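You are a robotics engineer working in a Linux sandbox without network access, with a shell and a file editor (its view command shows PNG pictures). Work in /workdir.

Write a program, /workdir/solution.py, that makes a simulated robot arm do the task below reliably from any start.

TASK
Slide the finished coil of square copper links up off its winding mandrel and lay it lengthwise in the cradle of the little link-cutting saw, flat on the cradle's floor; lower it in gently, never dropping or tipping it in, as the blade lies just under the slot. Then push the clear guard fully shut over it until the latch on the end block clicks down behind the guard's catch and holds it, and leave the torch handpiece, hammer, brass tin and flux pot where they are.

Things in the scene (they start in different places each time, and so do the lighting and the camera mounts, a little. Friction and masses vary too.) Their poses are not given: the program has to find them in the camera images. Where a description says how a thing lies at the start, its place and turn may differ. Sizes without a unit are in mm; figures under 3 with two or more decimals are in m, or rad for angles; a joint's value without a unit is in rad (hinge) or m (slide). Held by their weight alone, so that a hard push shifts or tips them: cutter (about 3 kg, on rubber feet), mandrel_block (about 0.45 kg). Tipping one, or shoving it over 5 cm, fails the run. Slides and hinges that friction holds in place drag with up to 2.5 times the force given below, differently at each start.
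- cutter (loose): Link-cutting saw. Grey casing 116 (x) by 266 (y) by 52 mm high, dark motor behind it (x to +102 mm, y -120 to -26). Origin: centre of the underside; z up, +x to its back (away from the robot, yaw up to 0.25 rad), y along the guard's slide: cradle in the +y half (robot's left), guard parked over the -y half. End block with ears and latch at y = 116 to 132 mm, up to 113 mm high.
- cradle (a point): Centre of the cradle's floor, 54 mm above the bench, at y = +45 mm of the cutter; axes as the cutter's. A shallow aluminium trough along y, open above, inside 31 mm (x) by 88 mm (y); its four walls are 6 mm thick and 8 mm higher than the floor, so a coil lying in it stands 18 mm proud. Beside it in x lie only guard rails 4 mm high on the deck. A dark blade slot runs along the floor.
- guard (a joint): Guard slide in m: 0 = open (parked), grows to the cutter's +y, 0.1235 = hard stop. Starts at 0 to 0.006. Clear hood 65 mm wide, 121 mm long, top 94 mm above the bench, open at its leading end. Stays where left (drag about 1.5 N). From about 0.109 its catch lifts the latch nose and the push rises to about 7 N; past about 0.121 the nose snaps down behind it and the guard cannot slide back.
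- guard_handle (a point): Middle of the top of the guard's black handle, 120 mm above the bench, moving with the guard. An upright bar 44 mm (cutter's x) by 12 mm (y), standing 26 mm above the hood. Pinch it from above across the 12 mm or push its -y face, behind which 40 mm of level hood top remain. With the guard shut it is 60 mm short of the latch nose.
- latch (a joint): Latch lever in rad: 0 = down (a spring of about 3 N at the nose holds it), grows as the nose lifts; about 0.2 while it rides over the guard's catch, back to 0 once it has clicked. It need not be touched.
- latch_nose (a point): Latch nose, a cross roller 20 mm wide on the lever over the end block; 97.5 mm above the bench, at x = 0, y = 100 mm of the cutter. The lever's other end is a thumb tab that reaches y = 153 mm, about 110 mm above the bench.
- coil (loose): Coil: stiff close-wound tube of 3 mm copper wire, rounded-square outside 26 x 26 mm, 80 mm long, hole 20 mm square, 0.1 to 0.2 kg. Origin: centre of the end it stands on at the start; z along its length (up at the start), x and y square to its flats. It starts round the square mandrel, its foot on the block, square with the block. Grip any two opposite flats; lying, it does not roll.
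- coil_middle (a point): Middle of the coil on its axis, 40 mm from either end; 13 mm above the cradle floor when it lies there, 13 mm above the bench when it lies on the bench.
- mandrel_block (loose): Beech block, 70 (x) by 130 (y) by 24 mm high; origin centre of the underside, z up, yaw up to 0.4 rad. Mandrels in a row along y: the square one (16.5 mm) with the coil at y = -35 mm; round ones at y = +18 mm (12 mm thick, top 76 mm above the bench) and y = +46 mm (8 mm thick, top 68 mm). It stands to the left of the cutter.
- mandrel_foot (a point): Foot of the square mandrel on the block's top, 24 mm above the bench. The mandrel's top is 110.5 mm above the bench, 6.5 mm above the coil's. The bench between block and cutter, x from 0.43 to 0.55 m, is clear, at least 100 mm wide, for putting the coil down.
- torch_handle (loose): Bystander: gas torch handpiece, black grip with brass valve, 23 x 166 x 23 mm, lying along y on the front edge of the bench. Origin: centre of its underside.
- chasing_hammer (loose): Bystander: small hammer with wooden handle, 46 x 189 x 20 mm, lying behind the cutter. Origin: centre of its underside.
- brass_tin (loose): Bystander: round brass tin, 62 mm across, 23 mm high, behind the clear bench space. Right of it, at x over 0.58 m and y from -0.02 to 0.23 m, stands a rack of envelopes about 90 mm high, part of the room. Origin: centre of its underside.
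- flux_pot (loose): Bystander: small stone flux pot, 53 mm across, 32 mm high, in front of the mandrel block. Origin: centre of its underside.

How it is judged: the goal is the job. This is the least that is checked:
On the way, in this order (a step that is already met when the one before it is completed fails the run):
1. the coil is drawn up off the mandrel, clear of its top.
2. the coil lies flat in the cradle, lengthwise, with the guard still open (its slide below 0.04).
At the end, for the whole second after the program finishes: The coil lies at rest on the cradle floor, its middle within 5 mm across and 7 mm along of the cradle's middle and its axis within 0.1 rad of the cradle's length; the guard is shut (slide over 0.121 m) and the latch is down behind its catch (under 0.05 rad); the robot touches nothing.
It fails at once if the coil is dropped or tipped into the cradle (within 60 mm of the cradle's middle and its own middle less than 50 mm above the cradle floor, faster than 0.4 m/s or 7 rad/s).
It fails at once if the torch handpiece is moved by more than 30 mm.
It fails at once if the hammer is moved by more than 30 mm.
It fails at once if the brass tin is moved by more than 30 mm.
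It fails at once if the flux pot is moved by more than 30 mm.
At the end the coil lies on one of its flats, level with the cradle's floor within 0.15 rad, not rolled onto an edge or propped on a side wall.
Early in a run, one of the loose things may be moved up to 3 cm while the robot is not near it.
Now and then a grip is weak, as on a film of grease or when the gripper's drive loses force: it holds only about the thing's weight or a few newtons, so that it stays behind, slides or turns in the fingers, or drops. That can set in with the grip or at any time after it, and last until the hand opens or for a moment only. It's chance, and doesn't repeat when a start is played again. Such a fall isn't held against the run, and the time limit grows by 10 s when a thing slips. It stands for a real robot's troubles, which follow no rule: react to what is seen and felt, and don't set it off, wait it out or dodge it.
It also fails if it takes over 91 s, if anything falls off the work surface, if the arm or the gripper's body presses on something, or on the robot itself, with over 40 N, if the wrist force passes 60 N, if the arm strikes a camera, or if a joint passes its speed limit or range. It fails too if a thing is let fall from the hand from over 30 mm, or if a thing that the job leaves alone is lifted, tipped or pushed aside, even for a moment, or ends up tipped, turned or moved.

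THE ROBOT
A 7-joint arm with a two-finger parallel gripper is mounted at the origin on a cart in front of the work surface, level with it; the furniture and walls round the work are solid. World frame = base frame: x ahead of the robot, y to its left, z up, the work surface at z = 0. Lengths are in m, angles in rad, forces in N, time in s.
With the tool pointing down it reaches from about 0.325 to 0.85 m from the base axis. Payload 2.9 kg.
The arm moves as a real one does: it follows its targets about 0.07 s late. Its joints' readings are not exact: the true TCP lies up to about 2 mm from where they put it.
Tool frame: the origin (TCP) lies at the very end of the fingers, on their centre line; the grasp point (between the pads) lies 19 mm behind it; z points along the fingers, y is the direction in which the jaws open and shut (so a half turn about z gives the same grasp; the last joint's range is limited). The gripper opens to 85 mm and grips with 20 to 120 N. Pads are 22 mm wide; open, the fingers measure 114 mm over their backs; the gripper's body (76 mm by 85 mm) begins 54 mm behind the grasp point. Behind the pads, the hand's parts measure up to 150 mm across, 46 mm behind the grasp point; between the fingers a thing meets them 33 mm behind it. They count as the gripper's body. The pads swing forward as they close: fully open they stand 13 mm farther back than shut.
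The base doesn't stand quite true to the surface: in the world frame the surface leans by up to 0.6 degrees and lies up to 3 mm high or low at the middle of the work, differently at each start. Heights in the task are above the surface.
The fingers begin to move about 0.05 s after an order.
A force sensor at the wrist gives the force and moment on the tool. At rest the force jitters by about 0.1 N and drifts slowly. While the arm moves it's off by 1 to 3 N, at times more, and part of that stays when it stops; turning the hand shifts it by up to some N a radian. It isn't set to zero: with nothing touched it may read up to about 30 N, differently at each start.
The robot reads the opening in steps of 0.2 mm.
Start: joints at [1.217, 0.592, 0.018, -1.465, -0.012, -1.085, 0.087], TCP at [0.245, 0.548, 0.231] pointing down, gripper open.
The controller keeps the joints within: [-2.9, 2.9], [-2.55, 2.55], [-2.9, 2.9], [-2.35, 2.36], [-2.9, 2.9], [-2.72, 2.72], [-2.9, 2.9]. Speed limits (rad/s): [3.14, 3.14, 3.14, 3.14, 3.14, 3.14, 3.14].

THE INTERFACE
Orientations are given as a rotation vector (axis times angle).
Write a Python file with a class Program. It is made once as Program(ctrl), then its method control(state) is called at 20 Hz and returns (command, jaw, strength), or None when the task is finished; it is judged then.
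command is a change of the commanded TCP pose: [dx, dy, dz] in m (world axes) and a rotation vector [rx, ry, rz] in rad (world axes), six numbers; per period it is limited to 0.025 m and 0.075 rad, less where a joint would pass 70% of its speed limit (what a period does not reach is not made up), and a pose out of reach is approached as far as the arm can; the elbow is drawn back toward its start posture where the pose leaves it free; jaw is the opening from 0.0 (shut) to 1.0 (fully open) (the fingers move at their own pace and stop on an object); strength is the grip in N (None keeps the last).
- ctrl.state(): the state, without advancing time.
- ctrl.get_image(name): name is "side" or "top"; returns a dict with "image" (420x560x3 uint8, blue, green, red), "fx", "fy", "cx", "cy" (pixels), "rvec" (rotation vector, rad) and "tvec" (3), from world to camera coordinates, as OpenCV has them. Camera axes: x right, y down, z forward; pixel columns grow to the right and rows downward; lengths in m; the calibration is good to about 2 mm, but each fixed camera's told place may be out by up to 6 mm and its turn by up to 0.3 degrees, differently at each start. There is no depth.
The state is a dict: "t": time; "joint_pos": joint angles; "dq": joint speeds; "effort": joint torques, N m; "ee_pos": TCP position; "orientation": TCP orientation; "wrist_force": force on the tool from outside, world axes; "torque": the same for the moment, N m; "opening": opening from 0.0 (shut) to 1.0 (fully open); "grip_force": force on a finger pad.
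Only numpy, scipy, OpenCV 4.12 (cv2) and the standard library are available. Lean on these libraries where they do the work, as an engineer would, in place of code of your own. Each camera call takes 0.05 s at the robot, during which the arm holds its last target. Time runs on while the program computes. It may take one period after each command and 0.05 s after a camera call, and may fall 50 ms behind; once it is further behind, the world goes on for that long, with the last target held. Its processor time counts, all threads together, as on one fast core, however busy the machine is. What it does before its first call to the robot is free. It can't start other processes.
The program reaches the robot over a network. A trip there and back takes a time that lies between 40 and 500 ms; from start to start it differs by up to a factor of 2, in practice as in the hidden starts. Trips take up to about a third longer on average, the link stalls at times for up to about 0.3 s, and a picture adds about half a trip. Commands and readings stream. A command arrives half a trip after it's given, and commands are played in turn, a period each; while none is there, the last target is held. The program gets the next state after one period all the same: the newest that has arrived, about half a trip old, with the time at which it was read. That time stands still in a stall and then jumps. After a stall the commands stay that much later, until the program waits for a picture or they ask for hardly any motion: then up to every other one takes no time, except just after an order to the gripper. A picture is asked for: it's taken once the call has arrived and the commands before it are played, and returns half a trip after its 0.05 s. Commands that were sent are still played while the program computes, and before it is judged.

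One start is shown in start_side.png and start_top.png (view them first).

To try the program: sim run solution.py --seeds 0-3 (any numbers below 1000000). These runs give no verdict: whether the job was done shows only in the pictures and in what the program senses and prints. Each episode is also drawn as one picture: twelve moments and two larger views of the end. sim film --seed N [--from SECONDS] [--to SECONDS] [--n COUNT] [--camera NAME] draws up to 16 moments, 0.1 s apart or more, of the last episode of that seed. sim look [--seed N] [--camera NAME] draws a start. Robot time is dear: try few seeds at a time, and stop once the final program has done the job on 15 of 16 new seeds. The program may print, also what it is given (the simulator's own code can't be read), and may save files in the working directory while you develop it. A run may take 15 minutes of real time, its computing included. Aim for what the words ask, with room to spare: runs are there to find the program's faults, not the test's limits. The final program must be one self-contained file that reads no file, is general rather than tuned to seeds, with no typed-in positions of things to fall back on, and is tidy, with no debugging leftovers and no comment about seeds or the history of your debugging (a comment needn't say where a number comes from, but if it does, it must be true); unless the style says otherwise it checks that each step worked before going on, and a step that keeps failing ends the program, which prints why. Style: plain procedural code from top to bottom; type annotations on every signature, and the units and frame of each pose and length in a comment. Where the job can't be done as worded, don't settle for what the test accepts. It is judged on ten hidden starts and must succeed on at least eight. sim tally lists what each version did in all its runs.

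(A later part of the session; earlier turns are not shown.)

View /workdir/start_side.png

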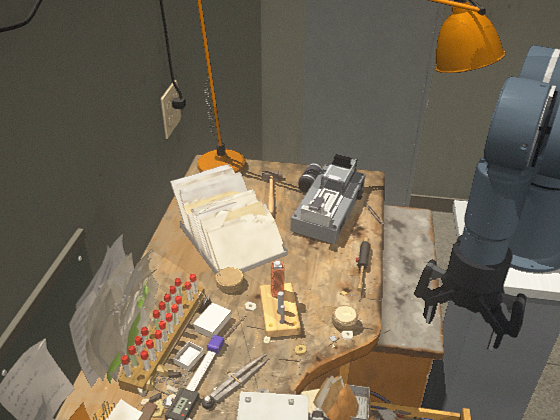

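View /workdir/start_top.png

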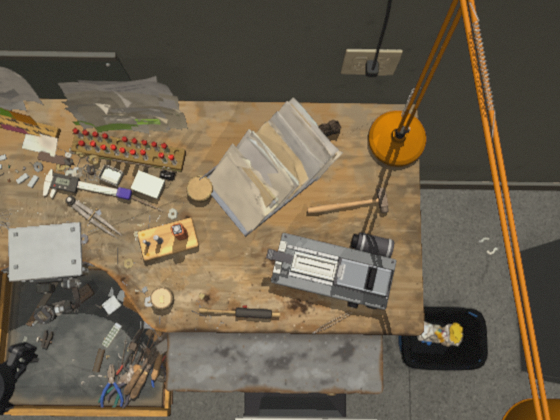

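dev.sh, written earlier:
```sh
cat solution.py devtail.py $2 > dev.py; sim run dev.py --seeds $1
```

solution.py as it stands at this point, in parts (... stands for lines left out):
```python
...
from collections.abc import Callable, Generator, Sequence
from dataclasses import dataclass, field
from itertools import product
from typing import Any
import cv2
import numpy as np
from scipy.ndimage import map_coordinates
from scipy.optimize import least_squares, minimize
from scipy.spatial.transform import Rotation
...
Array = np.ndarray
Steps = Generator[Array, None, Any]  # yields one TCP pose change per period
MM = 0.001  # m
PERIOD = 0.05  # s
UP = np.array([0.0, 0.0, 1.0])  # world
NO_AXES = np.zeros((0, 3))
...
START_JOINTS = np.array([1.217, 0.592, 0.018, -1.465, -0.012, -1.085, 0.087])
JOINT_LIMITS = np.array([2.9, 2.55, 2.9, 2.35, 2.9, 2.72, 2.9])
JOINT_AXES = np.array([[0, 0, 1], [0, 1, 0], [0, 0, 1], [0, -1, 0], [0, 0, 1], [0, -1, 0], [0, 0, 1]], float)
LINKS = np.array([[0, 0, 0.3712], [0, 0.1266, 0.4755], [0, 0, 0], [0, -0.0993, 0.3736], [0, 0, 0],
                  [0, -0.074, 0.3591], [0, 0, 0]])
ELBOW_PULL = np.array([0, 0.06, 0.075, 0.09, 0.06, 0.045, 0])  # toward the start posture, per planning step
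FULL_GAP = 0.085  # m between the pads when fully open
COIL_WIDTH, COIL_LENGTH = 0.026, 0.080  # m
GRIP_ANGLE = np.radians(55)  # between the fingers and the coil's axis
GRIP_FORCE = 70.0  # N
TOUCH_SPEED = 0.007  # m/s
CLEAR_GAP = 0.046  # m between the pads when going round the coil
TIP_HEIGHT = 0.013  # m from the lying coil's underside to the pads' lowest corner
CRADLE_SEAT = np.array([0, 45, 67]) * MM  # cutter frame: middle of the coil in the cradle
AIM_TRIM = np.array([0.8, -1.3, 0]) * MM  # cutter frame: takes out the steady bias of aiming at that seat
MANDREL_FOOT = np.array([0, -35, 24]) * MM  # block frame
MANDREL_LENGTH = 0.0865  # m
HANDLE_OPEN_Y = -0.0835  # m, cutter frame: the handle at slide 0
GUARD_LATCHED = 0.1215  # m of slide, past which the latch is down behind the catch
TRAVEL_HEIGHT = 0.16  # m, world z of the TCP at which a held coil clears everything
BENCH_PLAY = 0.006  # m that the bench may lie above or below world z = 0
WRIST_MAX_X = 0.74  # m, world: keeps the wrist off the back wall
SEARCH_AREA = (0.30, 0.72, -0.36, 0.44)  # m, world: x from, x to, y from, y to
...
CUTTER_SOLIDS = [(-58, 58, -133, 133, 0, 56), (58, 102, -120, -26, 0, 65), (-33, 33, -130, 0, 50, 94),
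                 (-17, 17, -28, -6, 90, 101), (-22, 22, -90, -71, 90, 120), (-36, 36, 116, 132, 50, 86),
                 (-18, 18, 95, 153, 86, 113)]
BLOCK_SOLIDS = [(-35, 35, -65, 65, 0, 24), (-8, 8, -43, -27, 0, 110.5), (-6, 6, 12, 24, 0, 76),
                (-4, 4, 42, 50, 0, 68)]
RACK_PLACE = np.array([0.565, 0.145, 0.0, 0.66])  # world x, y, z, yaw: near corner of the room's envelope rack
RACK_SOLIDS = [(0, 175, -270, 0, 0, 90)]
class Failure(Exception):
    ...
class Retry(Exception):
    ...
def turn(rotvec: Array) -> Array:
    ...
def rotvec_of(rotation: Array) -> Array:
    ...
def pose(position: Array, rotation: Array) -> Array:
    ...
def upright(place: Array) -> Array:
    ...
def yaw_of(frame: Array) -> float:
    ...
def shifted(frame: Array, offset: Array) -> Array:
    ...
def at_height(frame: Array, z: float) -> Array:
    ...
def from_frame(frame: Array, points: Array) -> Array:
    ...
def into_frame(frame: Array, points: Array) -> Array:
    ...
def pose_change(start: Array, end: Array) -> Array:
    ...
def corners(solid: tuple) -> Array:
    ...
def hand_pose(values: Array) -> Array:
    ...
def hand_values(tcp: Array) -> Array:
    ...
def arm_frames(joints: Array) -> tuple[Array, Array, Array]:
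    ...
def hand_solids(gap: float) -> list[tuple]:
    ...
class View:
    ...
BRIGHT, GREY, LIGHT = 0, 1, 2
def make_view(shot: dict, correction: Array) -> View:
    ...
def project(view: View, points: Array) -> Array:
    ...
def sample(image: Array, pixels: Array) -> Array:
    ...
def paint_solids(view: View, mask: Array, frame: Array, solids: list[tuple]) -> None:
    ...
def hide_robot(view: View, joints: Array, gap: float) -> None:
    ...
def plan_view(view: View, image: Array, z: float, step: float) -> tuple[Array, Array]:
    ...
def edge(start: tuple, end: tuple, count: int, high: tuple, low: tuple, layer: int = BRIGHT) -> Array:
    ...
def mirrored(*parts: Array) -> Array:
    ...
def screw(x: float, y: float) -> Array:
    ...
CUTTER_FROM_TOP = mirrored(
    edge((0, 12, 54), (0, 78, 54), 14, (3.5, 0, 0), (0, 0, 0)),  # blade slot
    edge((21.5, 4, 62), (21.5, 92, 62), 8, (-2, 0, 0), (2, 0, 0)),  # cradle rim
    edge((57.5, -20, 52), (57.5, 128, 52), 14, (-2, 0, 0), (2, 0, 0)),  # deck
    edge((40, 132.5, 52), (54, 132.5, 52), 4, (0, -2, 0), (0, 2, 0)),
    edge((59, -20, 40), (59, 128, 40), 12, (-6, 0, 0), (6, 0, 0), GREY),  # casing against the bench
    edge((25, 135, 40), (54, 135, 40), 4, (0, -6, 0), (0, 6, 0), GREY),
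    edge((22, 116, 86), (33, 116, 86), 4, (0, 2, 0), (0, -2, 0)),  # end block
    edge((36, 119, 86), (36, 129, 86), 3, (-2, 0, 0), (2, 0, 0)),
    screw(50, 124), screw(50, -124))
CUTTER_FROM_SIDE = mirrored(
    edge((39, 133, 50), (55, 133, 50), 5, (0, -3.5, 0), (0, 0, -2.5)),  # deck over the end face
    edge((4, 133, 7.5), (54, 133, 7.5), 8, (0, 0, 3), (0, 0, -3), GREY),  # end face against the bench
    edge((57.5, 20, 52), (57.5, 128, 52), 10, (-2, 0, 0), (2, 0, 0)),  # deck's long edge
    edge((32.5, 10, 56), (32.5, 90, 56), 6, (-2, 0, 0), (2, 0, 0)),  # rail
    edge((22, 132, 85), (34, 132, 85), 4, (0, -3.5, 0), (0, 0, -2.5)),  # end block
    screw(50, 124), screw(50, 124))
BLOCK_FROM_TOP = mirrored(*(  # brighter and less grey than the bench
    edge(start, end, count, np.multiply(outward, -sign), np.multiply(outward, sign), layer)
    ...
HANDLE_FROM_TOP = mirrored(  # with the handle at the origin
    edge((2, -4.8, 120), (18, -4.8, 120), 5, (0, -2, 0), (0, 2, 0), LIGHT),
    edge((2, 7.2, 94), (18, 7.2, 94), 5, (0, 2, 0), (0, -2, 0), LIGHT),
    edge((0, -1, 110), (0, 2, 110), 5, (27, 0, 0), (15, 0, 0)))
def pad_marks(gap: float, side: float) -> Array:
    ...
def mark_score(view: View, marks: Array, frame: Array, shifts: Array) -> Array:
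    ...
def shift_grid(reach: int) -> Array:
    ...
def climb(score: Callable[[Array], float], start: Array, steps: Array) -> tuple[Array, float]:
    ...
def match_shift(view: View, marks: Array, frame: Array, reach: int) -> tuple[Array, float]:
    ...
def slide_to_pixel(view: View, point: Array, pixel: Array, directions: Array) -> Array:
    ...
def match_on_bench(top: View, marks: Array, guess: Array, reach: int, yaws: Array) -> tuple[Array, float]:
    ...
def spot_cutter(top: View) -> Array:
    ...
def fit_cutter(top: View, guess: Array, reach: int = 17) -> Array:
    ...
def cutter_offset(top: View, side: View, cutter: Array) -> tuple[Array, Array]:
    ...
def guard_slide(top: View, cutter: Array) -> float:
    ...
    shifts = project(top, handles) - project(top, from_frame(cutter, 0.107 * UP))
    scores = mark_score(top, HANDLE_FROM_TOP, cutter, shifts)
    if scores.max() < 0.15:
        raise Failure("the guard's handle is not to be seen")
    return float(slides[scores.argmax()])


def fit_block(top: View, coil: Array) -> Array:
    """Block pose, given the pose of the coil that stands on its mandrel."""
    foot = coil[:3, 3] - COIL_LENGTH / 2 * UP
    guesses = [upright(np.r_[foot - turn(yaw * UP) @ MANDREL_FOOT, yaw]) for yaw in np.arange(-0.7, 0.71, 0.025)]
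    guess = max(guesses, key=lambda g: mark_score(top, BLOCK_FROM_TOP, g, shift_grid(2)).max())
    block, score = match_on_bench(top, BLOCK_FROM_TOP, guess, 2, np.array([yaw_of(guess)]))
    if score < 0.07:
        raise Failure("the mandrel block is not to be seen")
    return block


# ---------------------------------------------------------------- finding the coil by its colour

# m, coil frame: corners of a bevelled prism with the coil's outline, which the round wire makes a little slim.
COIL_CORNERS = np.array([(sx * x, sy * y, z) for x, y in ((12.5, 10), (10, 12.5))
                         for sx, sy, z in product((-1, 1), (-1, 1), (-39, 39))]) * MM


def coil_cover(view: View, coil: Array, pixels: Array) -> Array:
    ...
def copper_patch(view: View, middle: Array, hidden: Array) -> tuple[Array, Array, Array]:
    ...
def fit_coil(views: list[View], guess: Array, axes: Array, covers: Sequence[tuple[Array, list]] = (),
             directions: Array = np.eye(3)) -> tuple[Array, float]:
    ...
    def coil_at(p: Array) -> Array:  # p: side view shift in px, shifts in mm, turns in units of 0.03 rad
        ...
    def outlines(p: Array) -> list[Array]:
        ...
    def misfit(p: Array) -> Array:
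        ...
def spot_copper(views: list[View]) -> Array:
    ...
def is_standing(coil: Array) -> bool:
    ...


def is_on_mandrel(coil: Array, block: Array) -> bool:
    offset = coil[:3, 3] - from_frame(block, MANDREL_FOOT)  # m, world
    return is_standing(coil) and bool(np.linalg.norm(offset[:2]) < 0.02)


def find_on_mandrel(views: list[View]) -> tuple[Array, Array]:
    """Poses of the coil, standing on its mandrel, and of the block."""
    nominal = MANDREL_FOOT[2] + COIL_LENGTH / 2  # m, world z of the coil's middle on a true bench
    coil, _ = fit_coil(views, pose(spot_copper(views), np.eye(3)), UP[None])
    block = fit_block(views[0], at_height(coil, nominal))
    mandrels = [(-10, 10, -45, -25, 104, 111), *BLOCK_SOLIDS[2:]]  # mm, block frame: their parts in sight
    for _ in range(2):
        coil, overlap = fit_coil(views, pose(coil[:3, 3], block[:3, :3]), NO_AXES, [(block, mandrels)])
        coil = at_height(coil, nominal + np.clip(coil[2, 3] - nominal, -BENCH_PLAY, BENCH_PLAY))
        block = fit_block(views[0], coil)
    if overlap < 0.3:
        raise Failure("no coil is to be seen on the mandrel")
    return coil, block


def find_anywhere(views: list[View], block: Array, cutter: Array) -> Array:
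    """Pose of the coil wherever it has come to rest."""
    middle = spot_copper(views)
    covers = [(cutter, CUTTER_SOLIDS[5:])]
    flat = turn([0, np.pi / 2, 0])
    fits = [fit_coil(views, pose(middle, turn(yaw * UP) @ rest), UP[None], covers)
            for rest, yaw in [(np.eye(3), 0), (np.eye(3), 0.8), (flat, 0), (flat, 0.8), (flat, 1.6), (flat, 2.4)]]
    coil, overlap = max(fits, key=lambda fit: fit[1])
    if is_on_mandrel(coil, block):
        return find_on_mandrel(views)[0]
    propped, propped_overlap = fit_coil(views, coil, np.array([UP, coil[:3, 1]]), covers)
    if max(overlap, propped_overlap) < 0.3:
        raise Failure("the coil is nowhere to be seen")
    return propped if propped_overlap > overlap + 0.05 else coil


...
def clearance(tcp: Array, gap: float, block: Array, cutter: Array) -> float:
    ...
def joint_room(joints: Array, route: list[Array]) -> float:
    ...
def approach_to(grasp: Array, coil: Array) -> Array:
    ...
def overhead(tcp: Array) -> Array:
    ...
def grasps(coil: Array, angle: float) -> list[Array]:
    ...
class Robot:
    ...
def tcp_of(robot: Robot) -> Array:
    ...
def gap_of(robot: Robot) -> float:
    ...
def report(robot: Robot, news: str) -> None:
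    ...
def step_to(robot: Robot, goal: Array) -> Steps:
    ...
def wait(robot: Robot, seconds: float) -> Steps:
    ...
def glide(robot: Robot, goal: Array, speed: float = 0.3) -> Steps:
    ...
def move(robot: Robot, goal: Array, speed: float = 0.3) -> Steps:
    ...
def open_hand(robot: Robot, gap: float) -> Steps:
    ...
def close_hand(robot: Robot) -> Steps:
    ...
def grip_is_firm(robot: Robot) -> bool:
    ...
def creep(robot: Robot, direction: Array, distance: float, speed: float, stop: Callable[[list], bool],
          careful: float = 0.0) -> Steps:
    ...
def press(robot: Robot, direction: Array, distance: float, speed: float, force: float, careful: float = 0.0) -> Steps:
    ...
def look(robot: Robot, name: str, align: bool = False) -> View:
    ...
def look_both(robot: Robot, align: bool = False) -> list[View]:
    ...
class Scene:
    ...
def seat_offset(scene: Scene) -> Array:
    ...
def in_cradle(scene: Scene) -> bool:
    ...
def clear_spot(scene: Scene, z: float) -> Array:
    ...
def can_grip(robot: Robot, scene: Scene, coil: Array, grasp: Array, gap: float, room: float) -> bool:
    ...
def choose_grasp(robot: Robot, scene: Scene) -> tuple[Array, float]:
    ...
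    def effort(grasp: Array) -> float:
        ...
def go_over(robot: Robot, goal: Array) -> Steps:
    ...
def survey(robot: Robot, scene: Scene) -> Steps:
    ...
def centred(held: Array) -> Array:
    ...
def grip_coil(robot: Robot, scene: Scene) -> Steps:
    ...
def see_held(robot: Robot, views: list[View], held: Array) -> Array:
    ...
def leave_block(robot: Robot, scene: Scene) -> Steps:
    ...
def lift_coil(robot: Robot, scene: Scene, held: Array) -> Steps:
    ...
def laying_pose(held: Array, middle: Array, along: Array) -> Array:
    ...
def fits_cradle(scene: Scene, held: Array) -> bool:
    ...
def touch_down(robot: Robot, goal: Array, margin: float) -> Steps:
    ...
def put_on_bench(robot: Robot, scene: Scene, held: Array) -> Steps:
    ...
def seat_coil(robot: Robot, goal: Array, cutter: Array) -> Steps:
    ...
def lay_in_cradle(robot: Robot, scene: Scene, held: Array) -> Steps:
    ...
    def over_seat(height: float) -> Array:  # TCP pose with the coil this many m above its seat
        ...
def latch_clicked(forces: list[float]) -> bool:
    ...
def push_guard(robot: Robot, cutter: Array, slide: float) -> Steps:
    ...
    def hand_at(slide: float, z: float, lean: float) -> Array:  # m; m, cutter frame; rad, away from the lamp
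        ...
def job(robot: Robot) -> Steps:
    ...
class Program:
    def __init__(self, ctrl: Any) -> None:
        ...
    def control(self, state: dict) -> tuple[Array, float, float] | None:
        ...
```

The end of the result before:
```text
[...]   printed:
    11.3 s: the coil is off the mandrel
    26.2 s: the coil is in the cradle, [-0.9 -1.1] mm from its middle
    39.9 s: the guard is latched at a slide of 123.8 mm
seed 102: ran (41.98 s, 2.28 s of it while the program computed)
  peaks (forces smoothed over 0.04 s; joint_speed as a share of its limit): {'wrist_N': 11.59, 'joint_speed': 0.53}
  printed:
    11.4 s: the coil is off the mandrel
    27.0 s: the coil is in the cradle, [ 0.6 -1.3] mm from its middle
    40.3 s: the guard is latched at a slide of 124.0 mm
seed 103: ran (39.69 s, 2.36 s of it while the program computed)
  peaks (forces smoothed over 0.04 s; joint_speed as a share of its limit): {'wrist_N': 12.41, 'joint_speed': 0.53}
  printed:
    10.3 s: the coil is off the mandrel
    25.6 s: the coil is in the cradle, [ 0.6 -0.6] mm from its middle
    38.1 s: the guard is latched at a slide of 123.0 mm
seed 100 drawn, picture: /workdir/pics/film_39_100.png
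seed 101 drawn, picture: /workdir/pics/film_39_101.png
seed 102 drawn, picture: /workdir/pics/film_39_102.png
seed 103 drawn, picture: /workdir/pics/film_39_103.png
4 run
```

```bash
cd /workdir && cat > ends.py <<'E'
import cv2,sys,glob,numpy as np
rows=[]
for s in sys.argv[1:]:
    f=sorted(glob.glob('pics/film_*_%s.png'%s),key=lambda p:int(p.split('_')[1]))[-1]
    a=cv2.imread(f);top=a[675:,:600];side=a[675:,600:]
    t=cv2.resize(top[150:350,290:510],None,fx=2,fy=2,interpolation=cv2.INTER_CUBIC);sd=cv2.resize(side[120:320,260:440],None,fx=2,fy=2,interpolation=cv2.INTER_CUBIC)
    r=np.hstack([t,sd]);cv2.putText(r,s,(5,25),0,0.8,(0,255,255),2);rows.append(r)
while len(rows)%2: rows.append(rows[0]*0)
cv2.imwrite('z.png',np.vstack([np.hstack(rows[i:i+2]) for i in range(0,len(rows),2)]))
E
python ends.py 100 101 102 103
```

View /workdir/z.png

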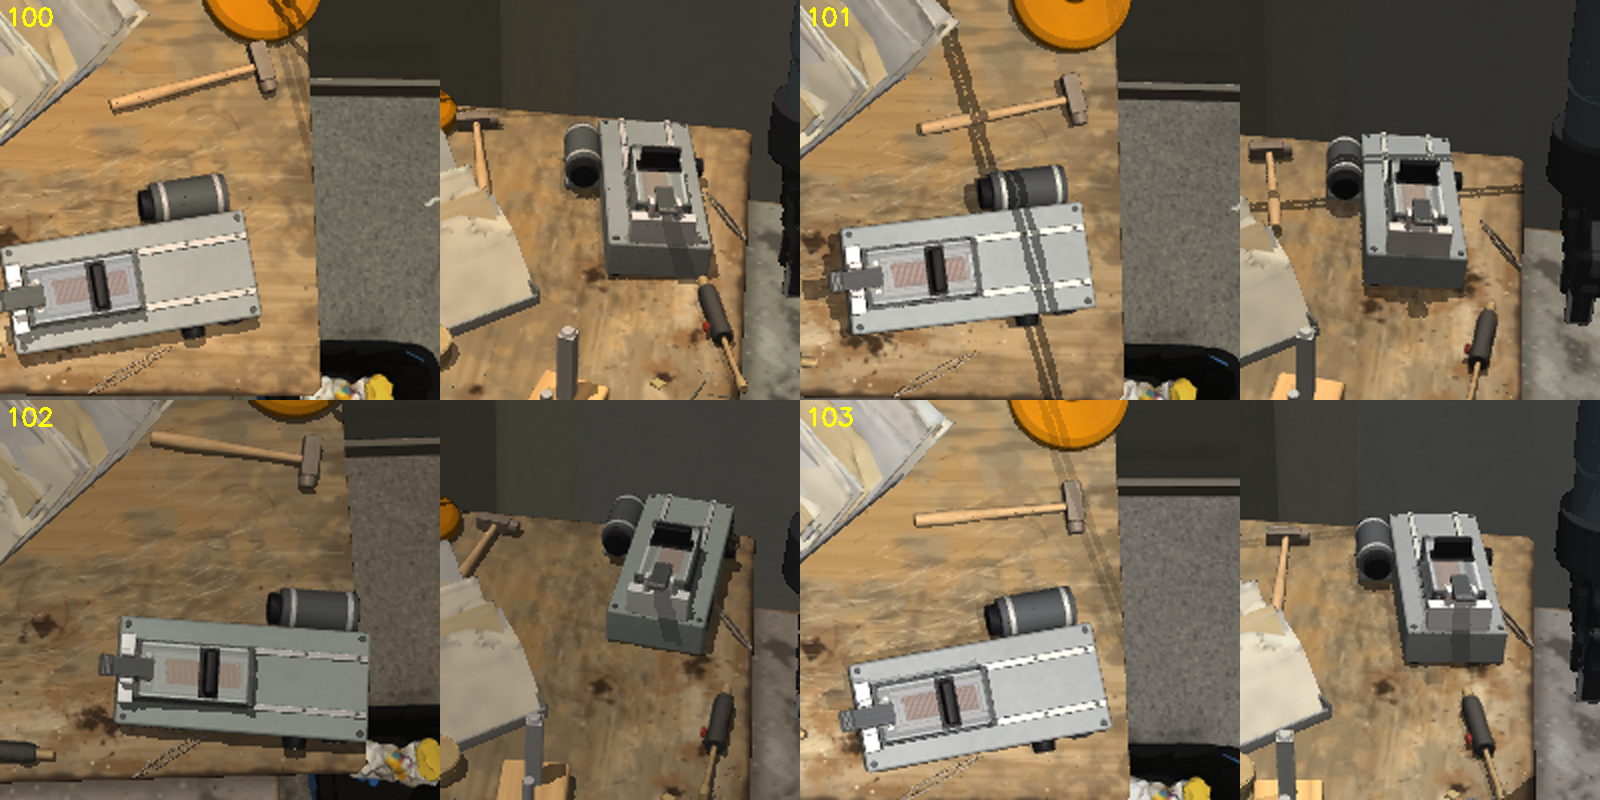

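```bash
cd /workdir && sim run solution.py --seeds 104-107 && python ends.py 104 105 106 107
```

View /workdir/z.png

```text
seed 104: ran (41.31 s, 2.11 s of it while the program computed)
  peaks (forces smoothed over 0.04 s; joint_speed as a share of its limit): {'wrist_N': 16.23, 'joint_speed': 0.45}
  printed:
    10.8 s: the coil is off the mandrel
    26.8 s: the coil is in the cradle, [0.1 1.2] mm from its middle
    39.7 s: the guard is latched at a slide of 122.8 mm
seed 105: ran (5.4 s, 0.77 s of it while the program computed)
  peaks (forces smoothed over 0.04 s; joint_speed as a share of its limit): {'wrist_N': 1.38, 'joint_speed': 0.44}
  printed:
    3.9 s: stopped: the mandrel block is not to be seen
seed 106: ran (40.04 s, 2.32 s of it while the program computed)
  peaks (forces smoothed over 0.04 s; joint_speed as a share of its limit): {'wrist_N': 12.17, 'joint_speed': 0.54}
  printed:
    10.5 s: the coil is off the mandrel
    25.9 s: the coil is in the cradle, [0.1 0.2] mm from its middle
    38.5 s: the guard is latched at a slide of 122.0 mm
seed 107: ran (61.26 s, 3.02 s of it while the program computed)
  peaks (forces smoothed over 0.04 s; joint_speed as a share of its limit): {'wrist_N': 12.46, 'joint_speed': 0.61}
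  printed:
    11.0 s: the coil is off the mandrel
    12.4 s: putting the coil down to grip it anew
    30.7 s: the grip is weak; gripping again
    46.7 s: the coil is in the cradle, [0.6 0.5] mm from its middle
    59.4 s: the guard is latched at a slide of 123.0 mm
seed 104 drawn, picture: /workdir/pics/film_43_104.png
seed 105 drawn, picture: /workdir/pics/film_43_105.png
seed 106 drawn, picture: /workdir/pics/film_43_106.png
seed 107 drawn, picture: /workdir/pics/film_43_107.png
4 run
```

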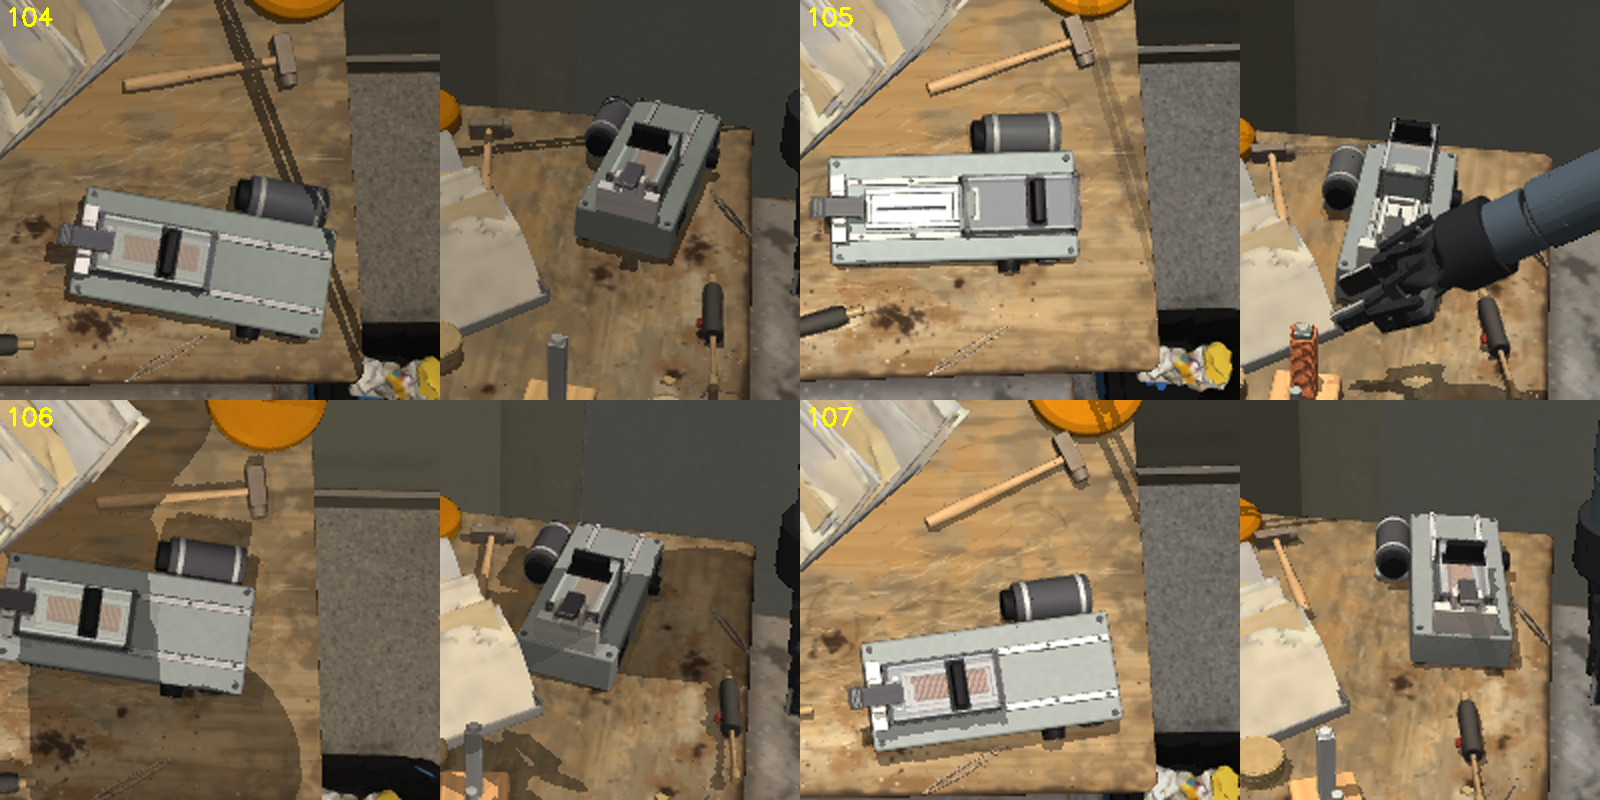

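```bash
cd /workdir && bash dev.sh 105; cat show.py; cat util.py
```

```text
seed 105: ran (5.38 s, 0.74 s of it while the program computed)
  peaks (forces smoothed over 0.04 s; joint_speed as a share of its limit): {'wrist_N': 1.37, 'joint_speed': 0.44}
  printed:
      0.3 find_on_mandrel [582.2 263.1  70. ] 0.024 | 0.49 b0.32 0.65 b0.32 0.65 b0.32
      0.3 fit_cutter [508.1 -59.6   0. ] -0.004 | b0.45
      0.3 choose_grasp [575.9 262.9  64. ] lean [  1.3 -55. ] spin 0.02 gap 0.046
    3.9 s: stopped: the mandrel block is not to be seen
    log 24457
seed 105 drawn, picture: /workdir/pics/film_44_105.png
1 run
from util import *
import solution as S,sys
L=pickle.load(open('data/run_%s.pkl'%sys.argv[1],'rb'));cols=[]
last={e[0]:e for e in L['ev']}
for n,e in last.items():
    col=[]
    for k in (0,-1):
        shot=L['looks'][n-1 if k else n-len(e[3])][1];v=S.make_view(shot,np.zeros(2));v.centre=e[3][k]
        c=S.project(v,e[2][:3,3]).astype(int)-32;im=shot['image'][c[1]:c[1]+64,c[0]:c[0]+64]
        r=cv2.cvtColor(np.clip(v.redness[c[1]:c[1]+64,c[0]:c[0]+64]*600+40,0,255).astype('u1'),cv2.COLOR_GRAY2BGR)
        im=cv2.resize(im,None,fx=4,fy=4,interpolation=cv2.INTER_NEAREST);r=cv2.resize(r,None,fx=4,fy=4,interpolation=cv2.INTER_NEAREST)
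        h=cv2.convexHull(np.int32((S.project(v,S.from_frame(e[2],S.COIL_CORNERS))-c+.5)*4));cv2.polylines(r,[h],True,(0,255,0));col+=[im,r]
    cols.append(np.vstack(col))
cv2.imwrite('z.png',np.hstack(cols[-8:]))
import pickle,glob,cv2,numpy as np
def ortho(c,z,x0,x1,y0,y1,res=0.0004):
    X,Y=np.meshgrid(np.arange(x1,x0,-res),np.arange(y1,y0,-res),indexing='ij')
    R=cv2.Rodrigues(c['rvec'])[0];P=np.stack([X,Y,X*0+z],-1)@R.T+c['tvec']
    return cv2.remap(c['image'],(P[...,0]/P[...,2]*c['fx']+c['cx']).astype('f4'),(P[...,1]/P[...,2]*c['fy']+c['cy']).astype('f4'),cv2.INTER_CUBIC)
def back(c,u,v,z):
    R=cv2.Rodrigues(c['rvec'])[0];o=-R.T@c['tvec'];d=R.T@np.array([(u-c['cx'])/c['fx'],(v-c['cy'])/c['fy'],1]);return o+d*(z-o[2])/d[2]
```

```bash
cd /workdir && cat > d105.py <<'E'
from util import *
import solution as S
np.set_printoptions(precision=1,suppress=True,linewidth=200)
L=pickle.load(open('data/run_24457.pkl','rb'))
print([(e[0],e[2][:3,3]*1e3,e[3]) for e in L['ev']])
rows=[]
for n,shot,st in L['looks']:
    v=S.make_view(shot,np.zeros(2));S.hide_robot(v,st['joint_pos'],st['opening']*.085)
    c=S.project(v,np.array([.582,.263,.07])).astype(int)-60
    im=shot['image'][c[1]:c[1]+120,c[0]:c[0]+120];r=cv2.cvtColor(np.clip(v.redness[c[1]:c[1]+120,c[0]:c[0]+120]*600+40,0,255).astype('u1'),8);r[...,0]=v.hidden[c[1]:c[1]+120,c[0]:c[0]+120]*150
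    rows.append(cv2.resize(np.vstack([im,r]),None,fx=3.3,fy=3.3,interpolation=cv2.INTER_NEAREST))
cv2.imwrite('z.png',np.hstack(rows))
E
python d105.py
```

View /workdir/z.png

```text
[(2, array([582.2, 262.9,  73.6]), [array([280.8, 212.9]), array([280.2, 206.4])]), (2, array([582.5, 263.3,  73.9]), [array([280.8, 212.9]), array([280.2, 206.4])]), (2, array([582.2, 263.1,  75.7]), [array([280.8, 212.9]), array([280.2, 206.4])]), (4, array([564.7, 246.4,  52. ]), [array([276.6, 210.9]), array([281.8, 203.4])])]
```

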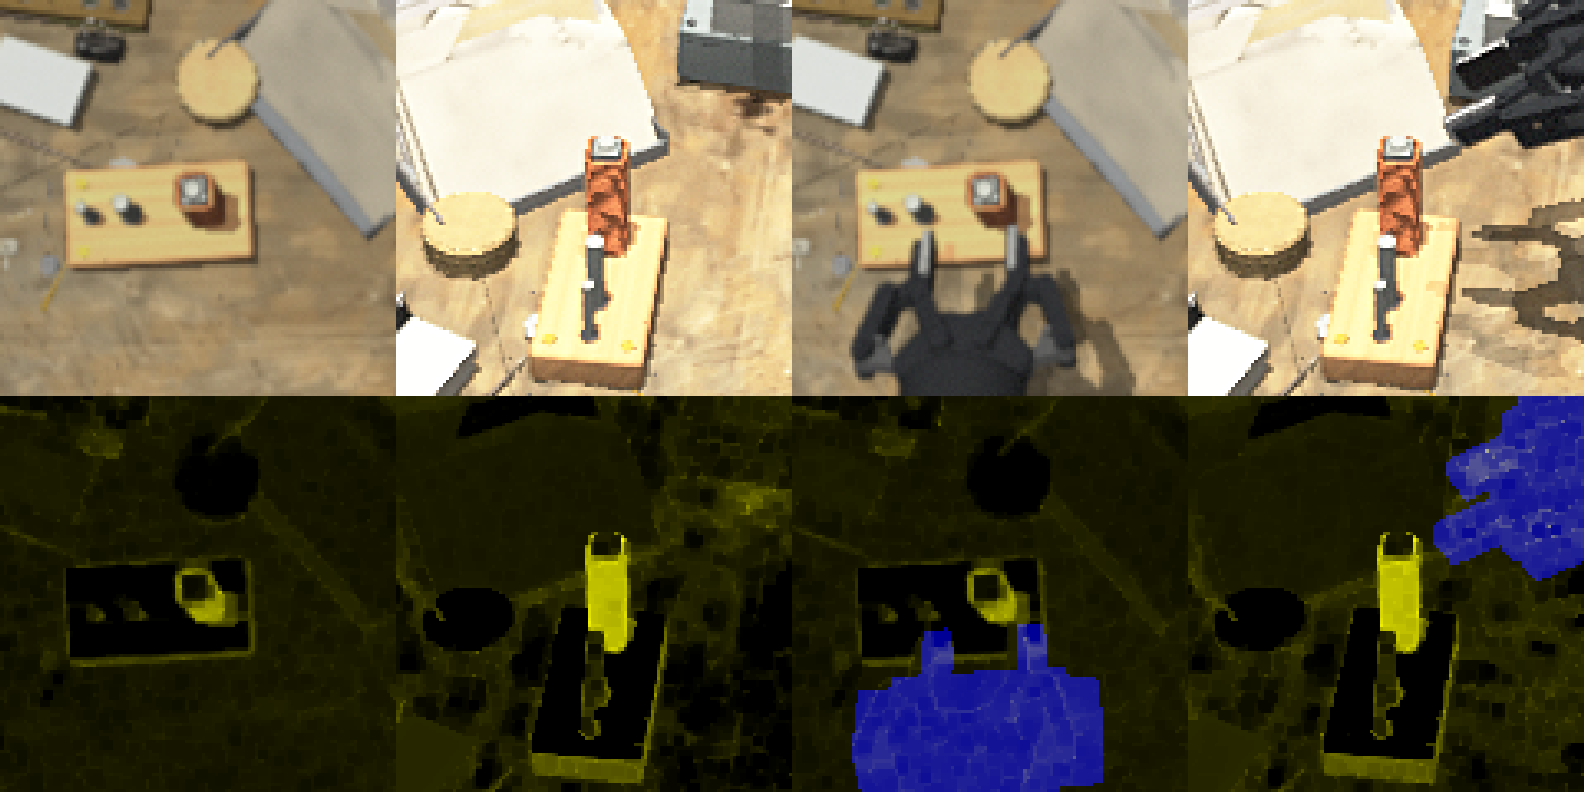

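```bash
cd /workdir && ls data | head -60; cat off1.py; cat > d2.py <<'E'
from util import *
import solution as S
np.set_printoptions(precision=1,suppress=True,linewidth=200)
cases=[]
for f in sorted(glob.glob('data/run_*.pkl')):
    L=pickle.load(open(f,'rb'))
    for n in (2,4):
        ev=[e for e in L['ev'] if e[0]==n and len(e)>3 and len(e[3])==2]
        if not ev: continue
        cases.append((f[9:14],n,L['looks'][n-2:n],ev[-1][3],ev[-1][2]))
pickle.dump(cases,open('cases.pkl','wb'))
for k,n,looks,cen,coil in cases:
    vs=[]
    for (nm,shot,st),c in zip(looks,cen):
        v=S.make_view(shot,np.zeros(2));v.centre=c;S.hide_robot(v,st['joint_pos'],st['opening']*.085);vs.append(v)
    sp=S.spot_copper(vs);c0,o=S.fit_coil(vs,S.pose(sp,np.eye(3)),S.UP[None])
    print(k,n,coil[:3,3]*1e3,'spot',(sp-coil[:3,3])*1e3,'rough',(c0-coil)[:3,3]*1e3,round(o,2))
E
OMP_NUM_THREADS=1 python d2.py
```

```text
cap_1799216058808.pkl
cap_1799216064098.pkl
cap_s01725.pkl
cap_s03639.pkl
cap_s60893.pkl
cap_s63567.pkl
cap_s68186.pkl
cap_s79503.pkl
cap_s80341.pkl
cap_s89250.pkl
cap_s91257.pkl
cap_s92183.pkl
cap_s93440.pkl
cap_s94744.pkl
exp1.pkl
run_01725.pkl
run_03639.pkl
run_24457.pkl
run_60893.pkl
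run_63567.pkl
run_68186.pkl
run_79503.pkl
run_80341.pkl
run_89250.pkl
run_89736.pkl
run_91257.pkl
run_92183.pkl
run_93440.pkl
run_94661.pkl
run_94744.pkl
from util import *
import solution as S,time
np.set_printoptions(precision=1,suppress=True,linewidth=200)
def wrap(n):
    f=getattr(S,n)
    def g(*a,**k):
        r=f(*a,**k);L.append('%.2f'%(r[1]));return r
    setattr(S,n,g)
for n in('match_on_bench','fit_coil'):wrap(n)
for f in sorted(glob.glob('data/cap_*')):
    d=pickle.load(open(f,'rb'));L=[]
    v=[S.make_view(d['im'][i][1],np.zeros(2)) for i in(0,1)]
    coil,block=S.find_on_mandrel(v)
    print(f[-9:-4],coil[:3,3]*1e3,(coil[:3,3]-S.from_frame(block,S.MANDREL_FOOT))*1e3,'%.3f'%S.yaw_of(block),*L)
01725 2 [560.7 309.9  58.1] spot [ -0.7  -5.9 -18.1] rough [ 0.2 -0.  -1.9] 0.6
01725 4 [555.4 305.6  64.6] spot [ -3.4  -5.6 -14.6] rough [ 0.2 -0.  -1.7] 0.6
03639 2 [611.9 264.7  64.9] spot [-7.9 -4.7 -4.9] rough [ 0.2  0.1 -1. ] 0.58
03639 4 [609.4 265.1  62.1] spot [-5.4 -5.1 -2.1] rough [ 0.4  0.3 -2.3] 0.58
24457 2 [582.2 263.1  75.7] spot [-6.2 -3.1 -5.7] rough [-0.  -0.2 -2. ] 0.49
24457 4 [564.7 246.4  52. ] spot [ 11.3   5.6 -12. ] rough [0. 0. 0.] 0.45
60893 2 [589.7 309.3  63.8] spot [ -1.7  -5.3 -13.8] rough [-0.5 -0.6 -2.6] 0.55
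60893 4 [590.2 310.   64.5] spot [ -2.2  -2.  -24.5] rough [-0.5 -0.5 -2.7] 0.56
63567 2 [547.8 271.7  67.1] spot [  0.2  -3.7 -27.1] rough [ 0.   0.3 -3. ] 0.56
63567 4 [549.  266.5  58.4] spot [ -1.   -2.5 -18.4] rough [ 0.1  0.3 -2.4] 0.56
68186 2 [524.3 330.7  66.1] spot [ -0.3  -6.7 -16.1] rough [ 0.2 -0.4 -2.8] 0.57
68186 4 [524.3 331.7  65.3] spot [ -4.3  -3.7 -15.3] rough [ 0.2 -0.4 -2.7] 0.56
79503 2 [547.8 276.   56.9] spot [-3.8 -4.  -6.9] rough [ 1.1  1.2 -8.9] 0.61
79503 4 [548.2 274.7  63. ] spot [ -4.2  -2.7 -13. ] rough [  1.4   1.5 -11. ] 0.61
80341 2 [534.  286.1  62.2] spot [ 10.   -2.1 -32.2] rough [-0.2 -0.7  1.5] 0.55
80341 4 [543.  290.6  63.9] spot [ -3.   -2.6 -23.9] rough [ 0.1  0.1 -2.3] 0.59
89250 2 [580.7 272.4  71. ] spot [ -0.7  -4.4 -21. ] rough [ 0.1 -0.3 -3.4] 0.56
89250 4 [584.3 275.7  59.8] spot [-4.3 -3.7 -9.8] rough [ 0.1 -0.3 -3. ] 0.55
89736 2 [548.5 306.1  72.6] spot [ -0.5  -2.1 -22.6] rough [ 0.2  0.1 -3.7] 0.58
89736 4 [555.1 300.1  60.2] spot [ -3.1  -4.1 -10.2] rough [ 0.2  0.2 -2.3] 0.6
91257 2 [527.4 273.6  62. ] spot [  0.6  -1.6 -22. ] rough [ 0.1  0.1 -1.7] 0.64
91257 4 [528.8 278.   59.1] spot [-0.8 -6.  -9.1] rough [ 0.1 -0.1 -1.9] 0.63
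92183 2 [486.4 282.6  65.1] spot [ -2.4  -6.6 -15.1] rough [-0.7 -0.8 -3.8] 0.57
92183 4 [487.3 282.7  62.4] spot [ -3.3  -6.7 -12.4] rough [-0.1 -0.9 -3.8] 0.57
93440 2 [577.9 275.7  63.4] spot [  2.1  -3.7 -23.4] rough [ 0.3 -0.5 -5.6] 0.64
93440 4 [584.3 275.7  63.3] spot [ -4.3  -3.7 -13.3] rough [ 0.1 -0.2 -5.3] 0.63
94661 2 [581.  254.4  56.7] spot [-5.  -6.4 -6.7] rough [ 0.1  0.1 -1.7] 0.48
94661 4 [576.4 252.5  63.6] spot [ -0.4  -4.5 -23.6] rough [ 0.3  0.2 -2.5] 0.56
94744 2 [550.  266.   50.1] spot [ -6.   -6.  -10.1] rough [-6.8 -2.6 -3.1] 0.4
94744 4 [541.1 262.4  59.5] spot [ -1.1  -2.4 -29.5] rough [-8.1 -3.8 -6.6] 0.44
```

```bash
cd /workdir && cp solution.py sol_v12.py && python - <<'E'
exec(open('ed.py').read())
between('def fit_block(','# ---------------------------------------------------------------- finding the coil','''def fit_block(top: View, foot: Array, reach: int, yaws: Array) -> Array:
    """Block pose with the square mandrel's foot within reach px of a world point in m, trying the yaws."""
    guesses = [upright(np.r_[foot - turn(yaw * UP) @ MANDREL_FOOT, yaw]) for yaw in yaws]
    guess = max(guesses, key=lambda g: mark_score(top, BLOCK_FROM_TOP, g, shift_grid(reach)).max())
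    block, score = match_on_bench(top, BLOCK_FROM_TOP, guess, reach, np.array([yaw_of(guess)]))
    if score < 0.07:
        raise Failure("the mandrel block is not to be seen")
    return block


''')
between('def find_on_mandrel(','def find_anywhere(','''def find_on_mandrel(views: list[View]) -> tuple[Array, Array]:
    """Poses of the coil, standing on its mandrel, and of the block.

    From above the coil is only a thin ring, so the block's edges give the first guess at its place.
    """
    foot_to_middle = COIL_LENGTH / 2 * UP  # m, world
    nominal = MANDREL_FOOT[2] + COIL_LENGTH / 2  # m, world z of the coil's middle on a true bench
    mandrels = [(-10, 10, -45, -25, 104, 111), *BLOCK_SOLIDS[2:]]  # mm, block frame: their parts in sight
    block = fit_block(views[0], np.r_[spot_copper(views)[:2], MANDREL_FOOT[2]], 8, np.arange(-0.6, 0.61, 0.05))
    for _ in range(2):
        guess = pose(from_frame(block, MANDREL_FOOT) + foot_to_middle, block[:3, :3])
        coil, overlap = fit_coil(views, guess, NO_AXES, [(block, mandrels)])
        coil = at_height(coil, nominal + np.clip(coil[2, 3] - nominal, -BENCH_PLAY, BENCH_PLAY))
        block = fit_block(views[0], coil[:3, 3] - foot_to_middle, 3, np.array([yaw_of(block)]))
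    if overlap < 0.3:
        raise Failure("no coil is to be seen on the mandrel")
    return coil, block


''')
save()
E
cat > d3.py <<'E'
from util import *
import solution as S,sol_v12 as O,time
np.set_printoptions(precision=1,suppress=True,linewidth=200)
cases=pickle.load(open('cases.pkl','rb'));rng=np.random.default_rng(0)
def wrap(n):
    f=getattr(S,n)
    def g(*a,**k):
        r=f(*a,**k);LL.append('%.2f'%(r[1]));return r
    setattr(S,n,g)
for n in('match_on_bench','fit_coil'):wrap(n)
def views(M,looks,cen,p):
    vs=[]
    for (nm,shot,st),c in zip(looks,cen):
        shot=dict(shot)
        if p: shot['image']=np.clip(shot['image']*rng.uniform(.7,1.25)*rng.uniform(.94,1.06,3)+rng.normal(0,2,shot['image'].shape),0,255).astype('u1')
        v=M.make_view(shot,np.zeros(2));v.centre=c;M.hide_robot(v,st['joint_pos'],st['opening']*.085);vs.append(v)
    return vs
for k,n,looks,cen,coil in cases:
    LL=[];vs=views(S,looks,cen,0);t=time.time();c,b=S.find_on_mandrel(vs);t=time.time()-t;l=list(LL)
    LL=[];a=S.find_anywhere(vs,b,S.upright(np.array([.5,-.1,0,0])));l2=LL[:6]
    errs=[]
    for i in range(6):
        try: errs.append(np.linalg.norm((S.find_on_mandrel(views(S,looks,cen,1))[0]-c)[:2,3])*1e3)
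        except S.Failure: errs.append(-99)
    print(k,n,(c-coil)[:3,3]*1e3,'blk',(c[:3,3]-S.from_frame(b,S.MANDREL_FOOT))[:2]*1e3,*l,'t%.2f'%t,np.array(errs),S.is_on_mandrel(a,b),*l2)
E
OMP_NUM_THREADS=1 python d3.py
```

```text
01725 2 [-0. -0. -0.] blk [1. 0.] 0.36 0.79 0.36 0.79 0.36 t0.51 [0.1 0.1 0.  0.1 0.1 0.1] True 0.60 0.57 0.27 0.27 0.26 0.26
01725 4 [-0.  0.  0.] blk [1.2 0. ] 0.28 0.78 0.28 0.78 0.28 t0.40 [0.1 0.2 0.5 0.2 0.3 0.2] True 0.60 0.60 0.33 0.28 0.27 0.25
03639 2 [-0. -0.  0.] blk [1.1 0.6] 0.33 0.80 0.32 0.80 0.32 t0.41 [0.3 0.2 0.5 0.2 0.  0. ] True 0.58 0.59 0.28 0.25 0.25 0.25
03639 4 [-0. -0.  0.] blk [1.3 1. ] 0.18 0.81 0.18 0.81 0.18 t0.41 [0.  0.1 0.1 0.3 0.1 0.3] True 0.58 0.59 0.28 0.06 0.27 0.24
24457 2 [ 0.1  0.  -5.7] blk [-0.7 -1.5] 0.32 0.65 0.32 0.65 0.32 t0.42 [0.2 1.  0.5 0.9 0.8 0.6] True 0.49 0.49 0.25 0.24 0.23 0.24
24457 4 [15.2  9.4  9.7] blk [ 0.7 -0.4] 0.28 0.64 0.28 0.64 0.28 t0.38 [0.7 0.2 0.5 0.6 0.5 0.4] True 0.45 0.45 0.27 0.27 0.24 0.24
60893 2 [-0.3 -0.3 -0.2] blk [0.1 0.6] 0.28 0.70 0.28 0.70 0.28 t1.03 [0.3 0.3 1.  0.4 0.7 0.8] True 0.55 0.55 0.28 0.26 0.25 0.25
60893 4 [-0.2 -0.1 -0.1] blk [0.2 0.6] 0.24 0.72 0.24 0.72 0.24 t0.45 [0.9 0.3 0.2 1.8 0.6 0.5] True 0.56 0.55 0.27 0.26 0.26 0.26
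63567 2 [-0. -0.  0.] blk [-0.2  0.7] 0.30 0.78 0.29 0.78 0.29 t0.47 [0.3 0.3 0.4 0.3 0.2 0.1] True 0.56 0.54 0.26 0.25 0.25 0.25
63567 4 [0. 0. 0.] blk [-0.1  0.8] 0.26 0.78 0.27 0.78 0.27 t0.44 [0.3 0.1 0.2 0.2 0.2 0.5] True 0.56 0.54 0.27 0.25 0.25 0.25
68186 2 [-0.  -0.4 -0.5] blk [0.9 0.4] 0.35 0.77 0.35 0.77 0.35 t0.40 [0.3 0.4 0.6 0.3 0.3 0.5] True 0.57 0.57 0.25 0.25 0.25 0.25
68186 4 [ 0.  -0.4 -0.5] blk [1.  0.6] 0.31 0.76 0.31 0.76 0.31 t0.38 [0.4 0.2 0.4 0.5 0.1 0.3] True 0.56 0.56 0.32 0.24 0.24 0.25
79503 2 [-0.3 -0.2  1.6] blk [1.4 0.7] 0.29 0.77 0.29 0.77 0.29 t0.37 [0.3 0.6 0.1 0.3 0.2 0.1] True 0.61 0.62 0.25 0.27 0.27 0.27
79503 4 [-0.1 -0.1  0.9] blk [-0.5  0.4] 0.20 0.76 0.20 0.76 0.20 t0.35 [  0.1 -99.    0.2   0.2   0.2   0.3] True 0.61 0.61 0.27 0.27 0.27 0.25
80341 2 [ 0.  0. -0.] blk [0.9 0.9] 0.38 0.76 0.38 0.76 0.38 t0.47 [0.1 1.4 0.1 0.4 0.8 0.1] True 0.55 0.55 0.25 0.27 0.27 0.27
80341 4 [-0. -0.  0.] blk [-0.2  0.5] 0.34 0.78 0.34 0.78 0.34 t0.35 [0.2 0.5 0.1 0.4 0.5 0.3] True 0.59 0.55 0.25 0.25 0.28 0.29
89250 2 [-0.3 -0.4 -1. ] blk [ 0.7 -0.7] 0.21 0.75 0.21 0.75 0.21 t0.35 [0.1 0.1 0.3 0.5 0.5 0.5] True 0.56 0.56 0.27 0.28 0.28 0.28
89250 4 [-0.3 -0.3 -0. ] blk [ 1.3 -0.5] 0.19 0.73 0.19 0.73 0.19 t0.37 [0.2 0.2 0.2 0.1 0.6 0.1] True 0.55 0.55 0.27 0.29 0.29 0.29
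89736 2 [-0.2 -0.3 -2.6] blk [0.2 0.2] 0.39 0.79 0.38 0.79 0.38 t0.35 [0.3 0.1 0.1 0.2 0.3 0.5] True 0.58 0.58 0.26 0.26 0.26 0.26
89736 4 [-0.1 -0.1 -0.1] blk [0.3 0.4] 0.34 0.80 0.34 0.80 0.34 t0.37 [0.  0.1 0.2 0.2 0.1 0.3] True 0.60 0.58 0.28 0.27 0.27 0.27
91257 2 [-0. -0.  0.] blk [0.4 0.7] 0.32 0.79 0.32 0.79 0.32 t0.32 [0.2 0.2 0.2 0.2 0.1 0.1] True 0.64 0.60 0.27 0.28 0.28 0.28
91257 4 [-0.  -0.1 -0.1] blk [0.6 0.3] 0.29 0.79 0.30 0.79 0.30 t0.35 [0.1 0.4 0.2 0.2 0.1 0.2] True 0.63 0.59 0.27 0.28 0.28 0.28
92183 2 [-0.6 -0.1 -0.3] blk [1.  0.2] 0.17 0.70 0.17 0.70 0.17 t0.34 [0.1 0.1 0.2 0.1 0.1 0.6] True 0.57 0.57 0.23 0.27 0.26 0.26
92183 4 [-0.  -0.2 -0.3] blk [1.3 0.1] 0.16 0.68 0.17 0.68 0.17 t0.33 [0.  0.3 0.2 0.7 0.3 0.1] True 0.57 0.57 0.27 0.27 0.27 0.27
93440 2 [-0.3 -0.7 -0.1] blk [ 0.6 -0.5] 0.28 0.79 0.28 0.79 0.28 t0.36 [0.3 0.2 0.6 0.9 0.2 0.5] True 0.64 0.64 0.26 0.26 0.26 0.26
93440 4 [-0.4 -0.4  0.4] blk [ 0.2 -0.5] 0.24 0.78 0.24 0.78 0.24 t0.32 [  0.7 -99.    0.3   0.9   0.6   0.1] True 0.63 0.63 0.27 0.29 0.27 0.27
94661 2 [-0.1 -0.   1.3] blk [0.8 0.6] 0.32 0.58 0.33 0.58 0.33 t0.38 [0.4 0.3 0.4 0.4 0.5 0.2] True 0.48 0.49 0.28 0.31 0.31 0.30
94661 4 [-0.  -0.  -0.1] blk [1.1 0.2] 0.27 0.71 0.27 0.71 0.27 t0.34 [0.2 0.5 0.2 0.3 0.7 0.1] True 0.56 0.51 0.28 0.30 0.30 0.29
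94744 2 [-0.  -0.   7.9] blk [0.7 1. ] 0.34 0.50 0.34 0.50 0.34 t0.48 [0.9 1.  0.9 1.1 0.1 1.4] True 0.40 0.41 0.28 0.25 0.24 0.25
94744 4 [-0. -0.  0.] blk [0.5 0.2] 0.29 0.60 0.29 0.60 0.29 t0.34 [0.4 1.  0.4 0.3 0.1 0.1] True 0.44 0.45 0.28 0.28 0.25 0.26
```

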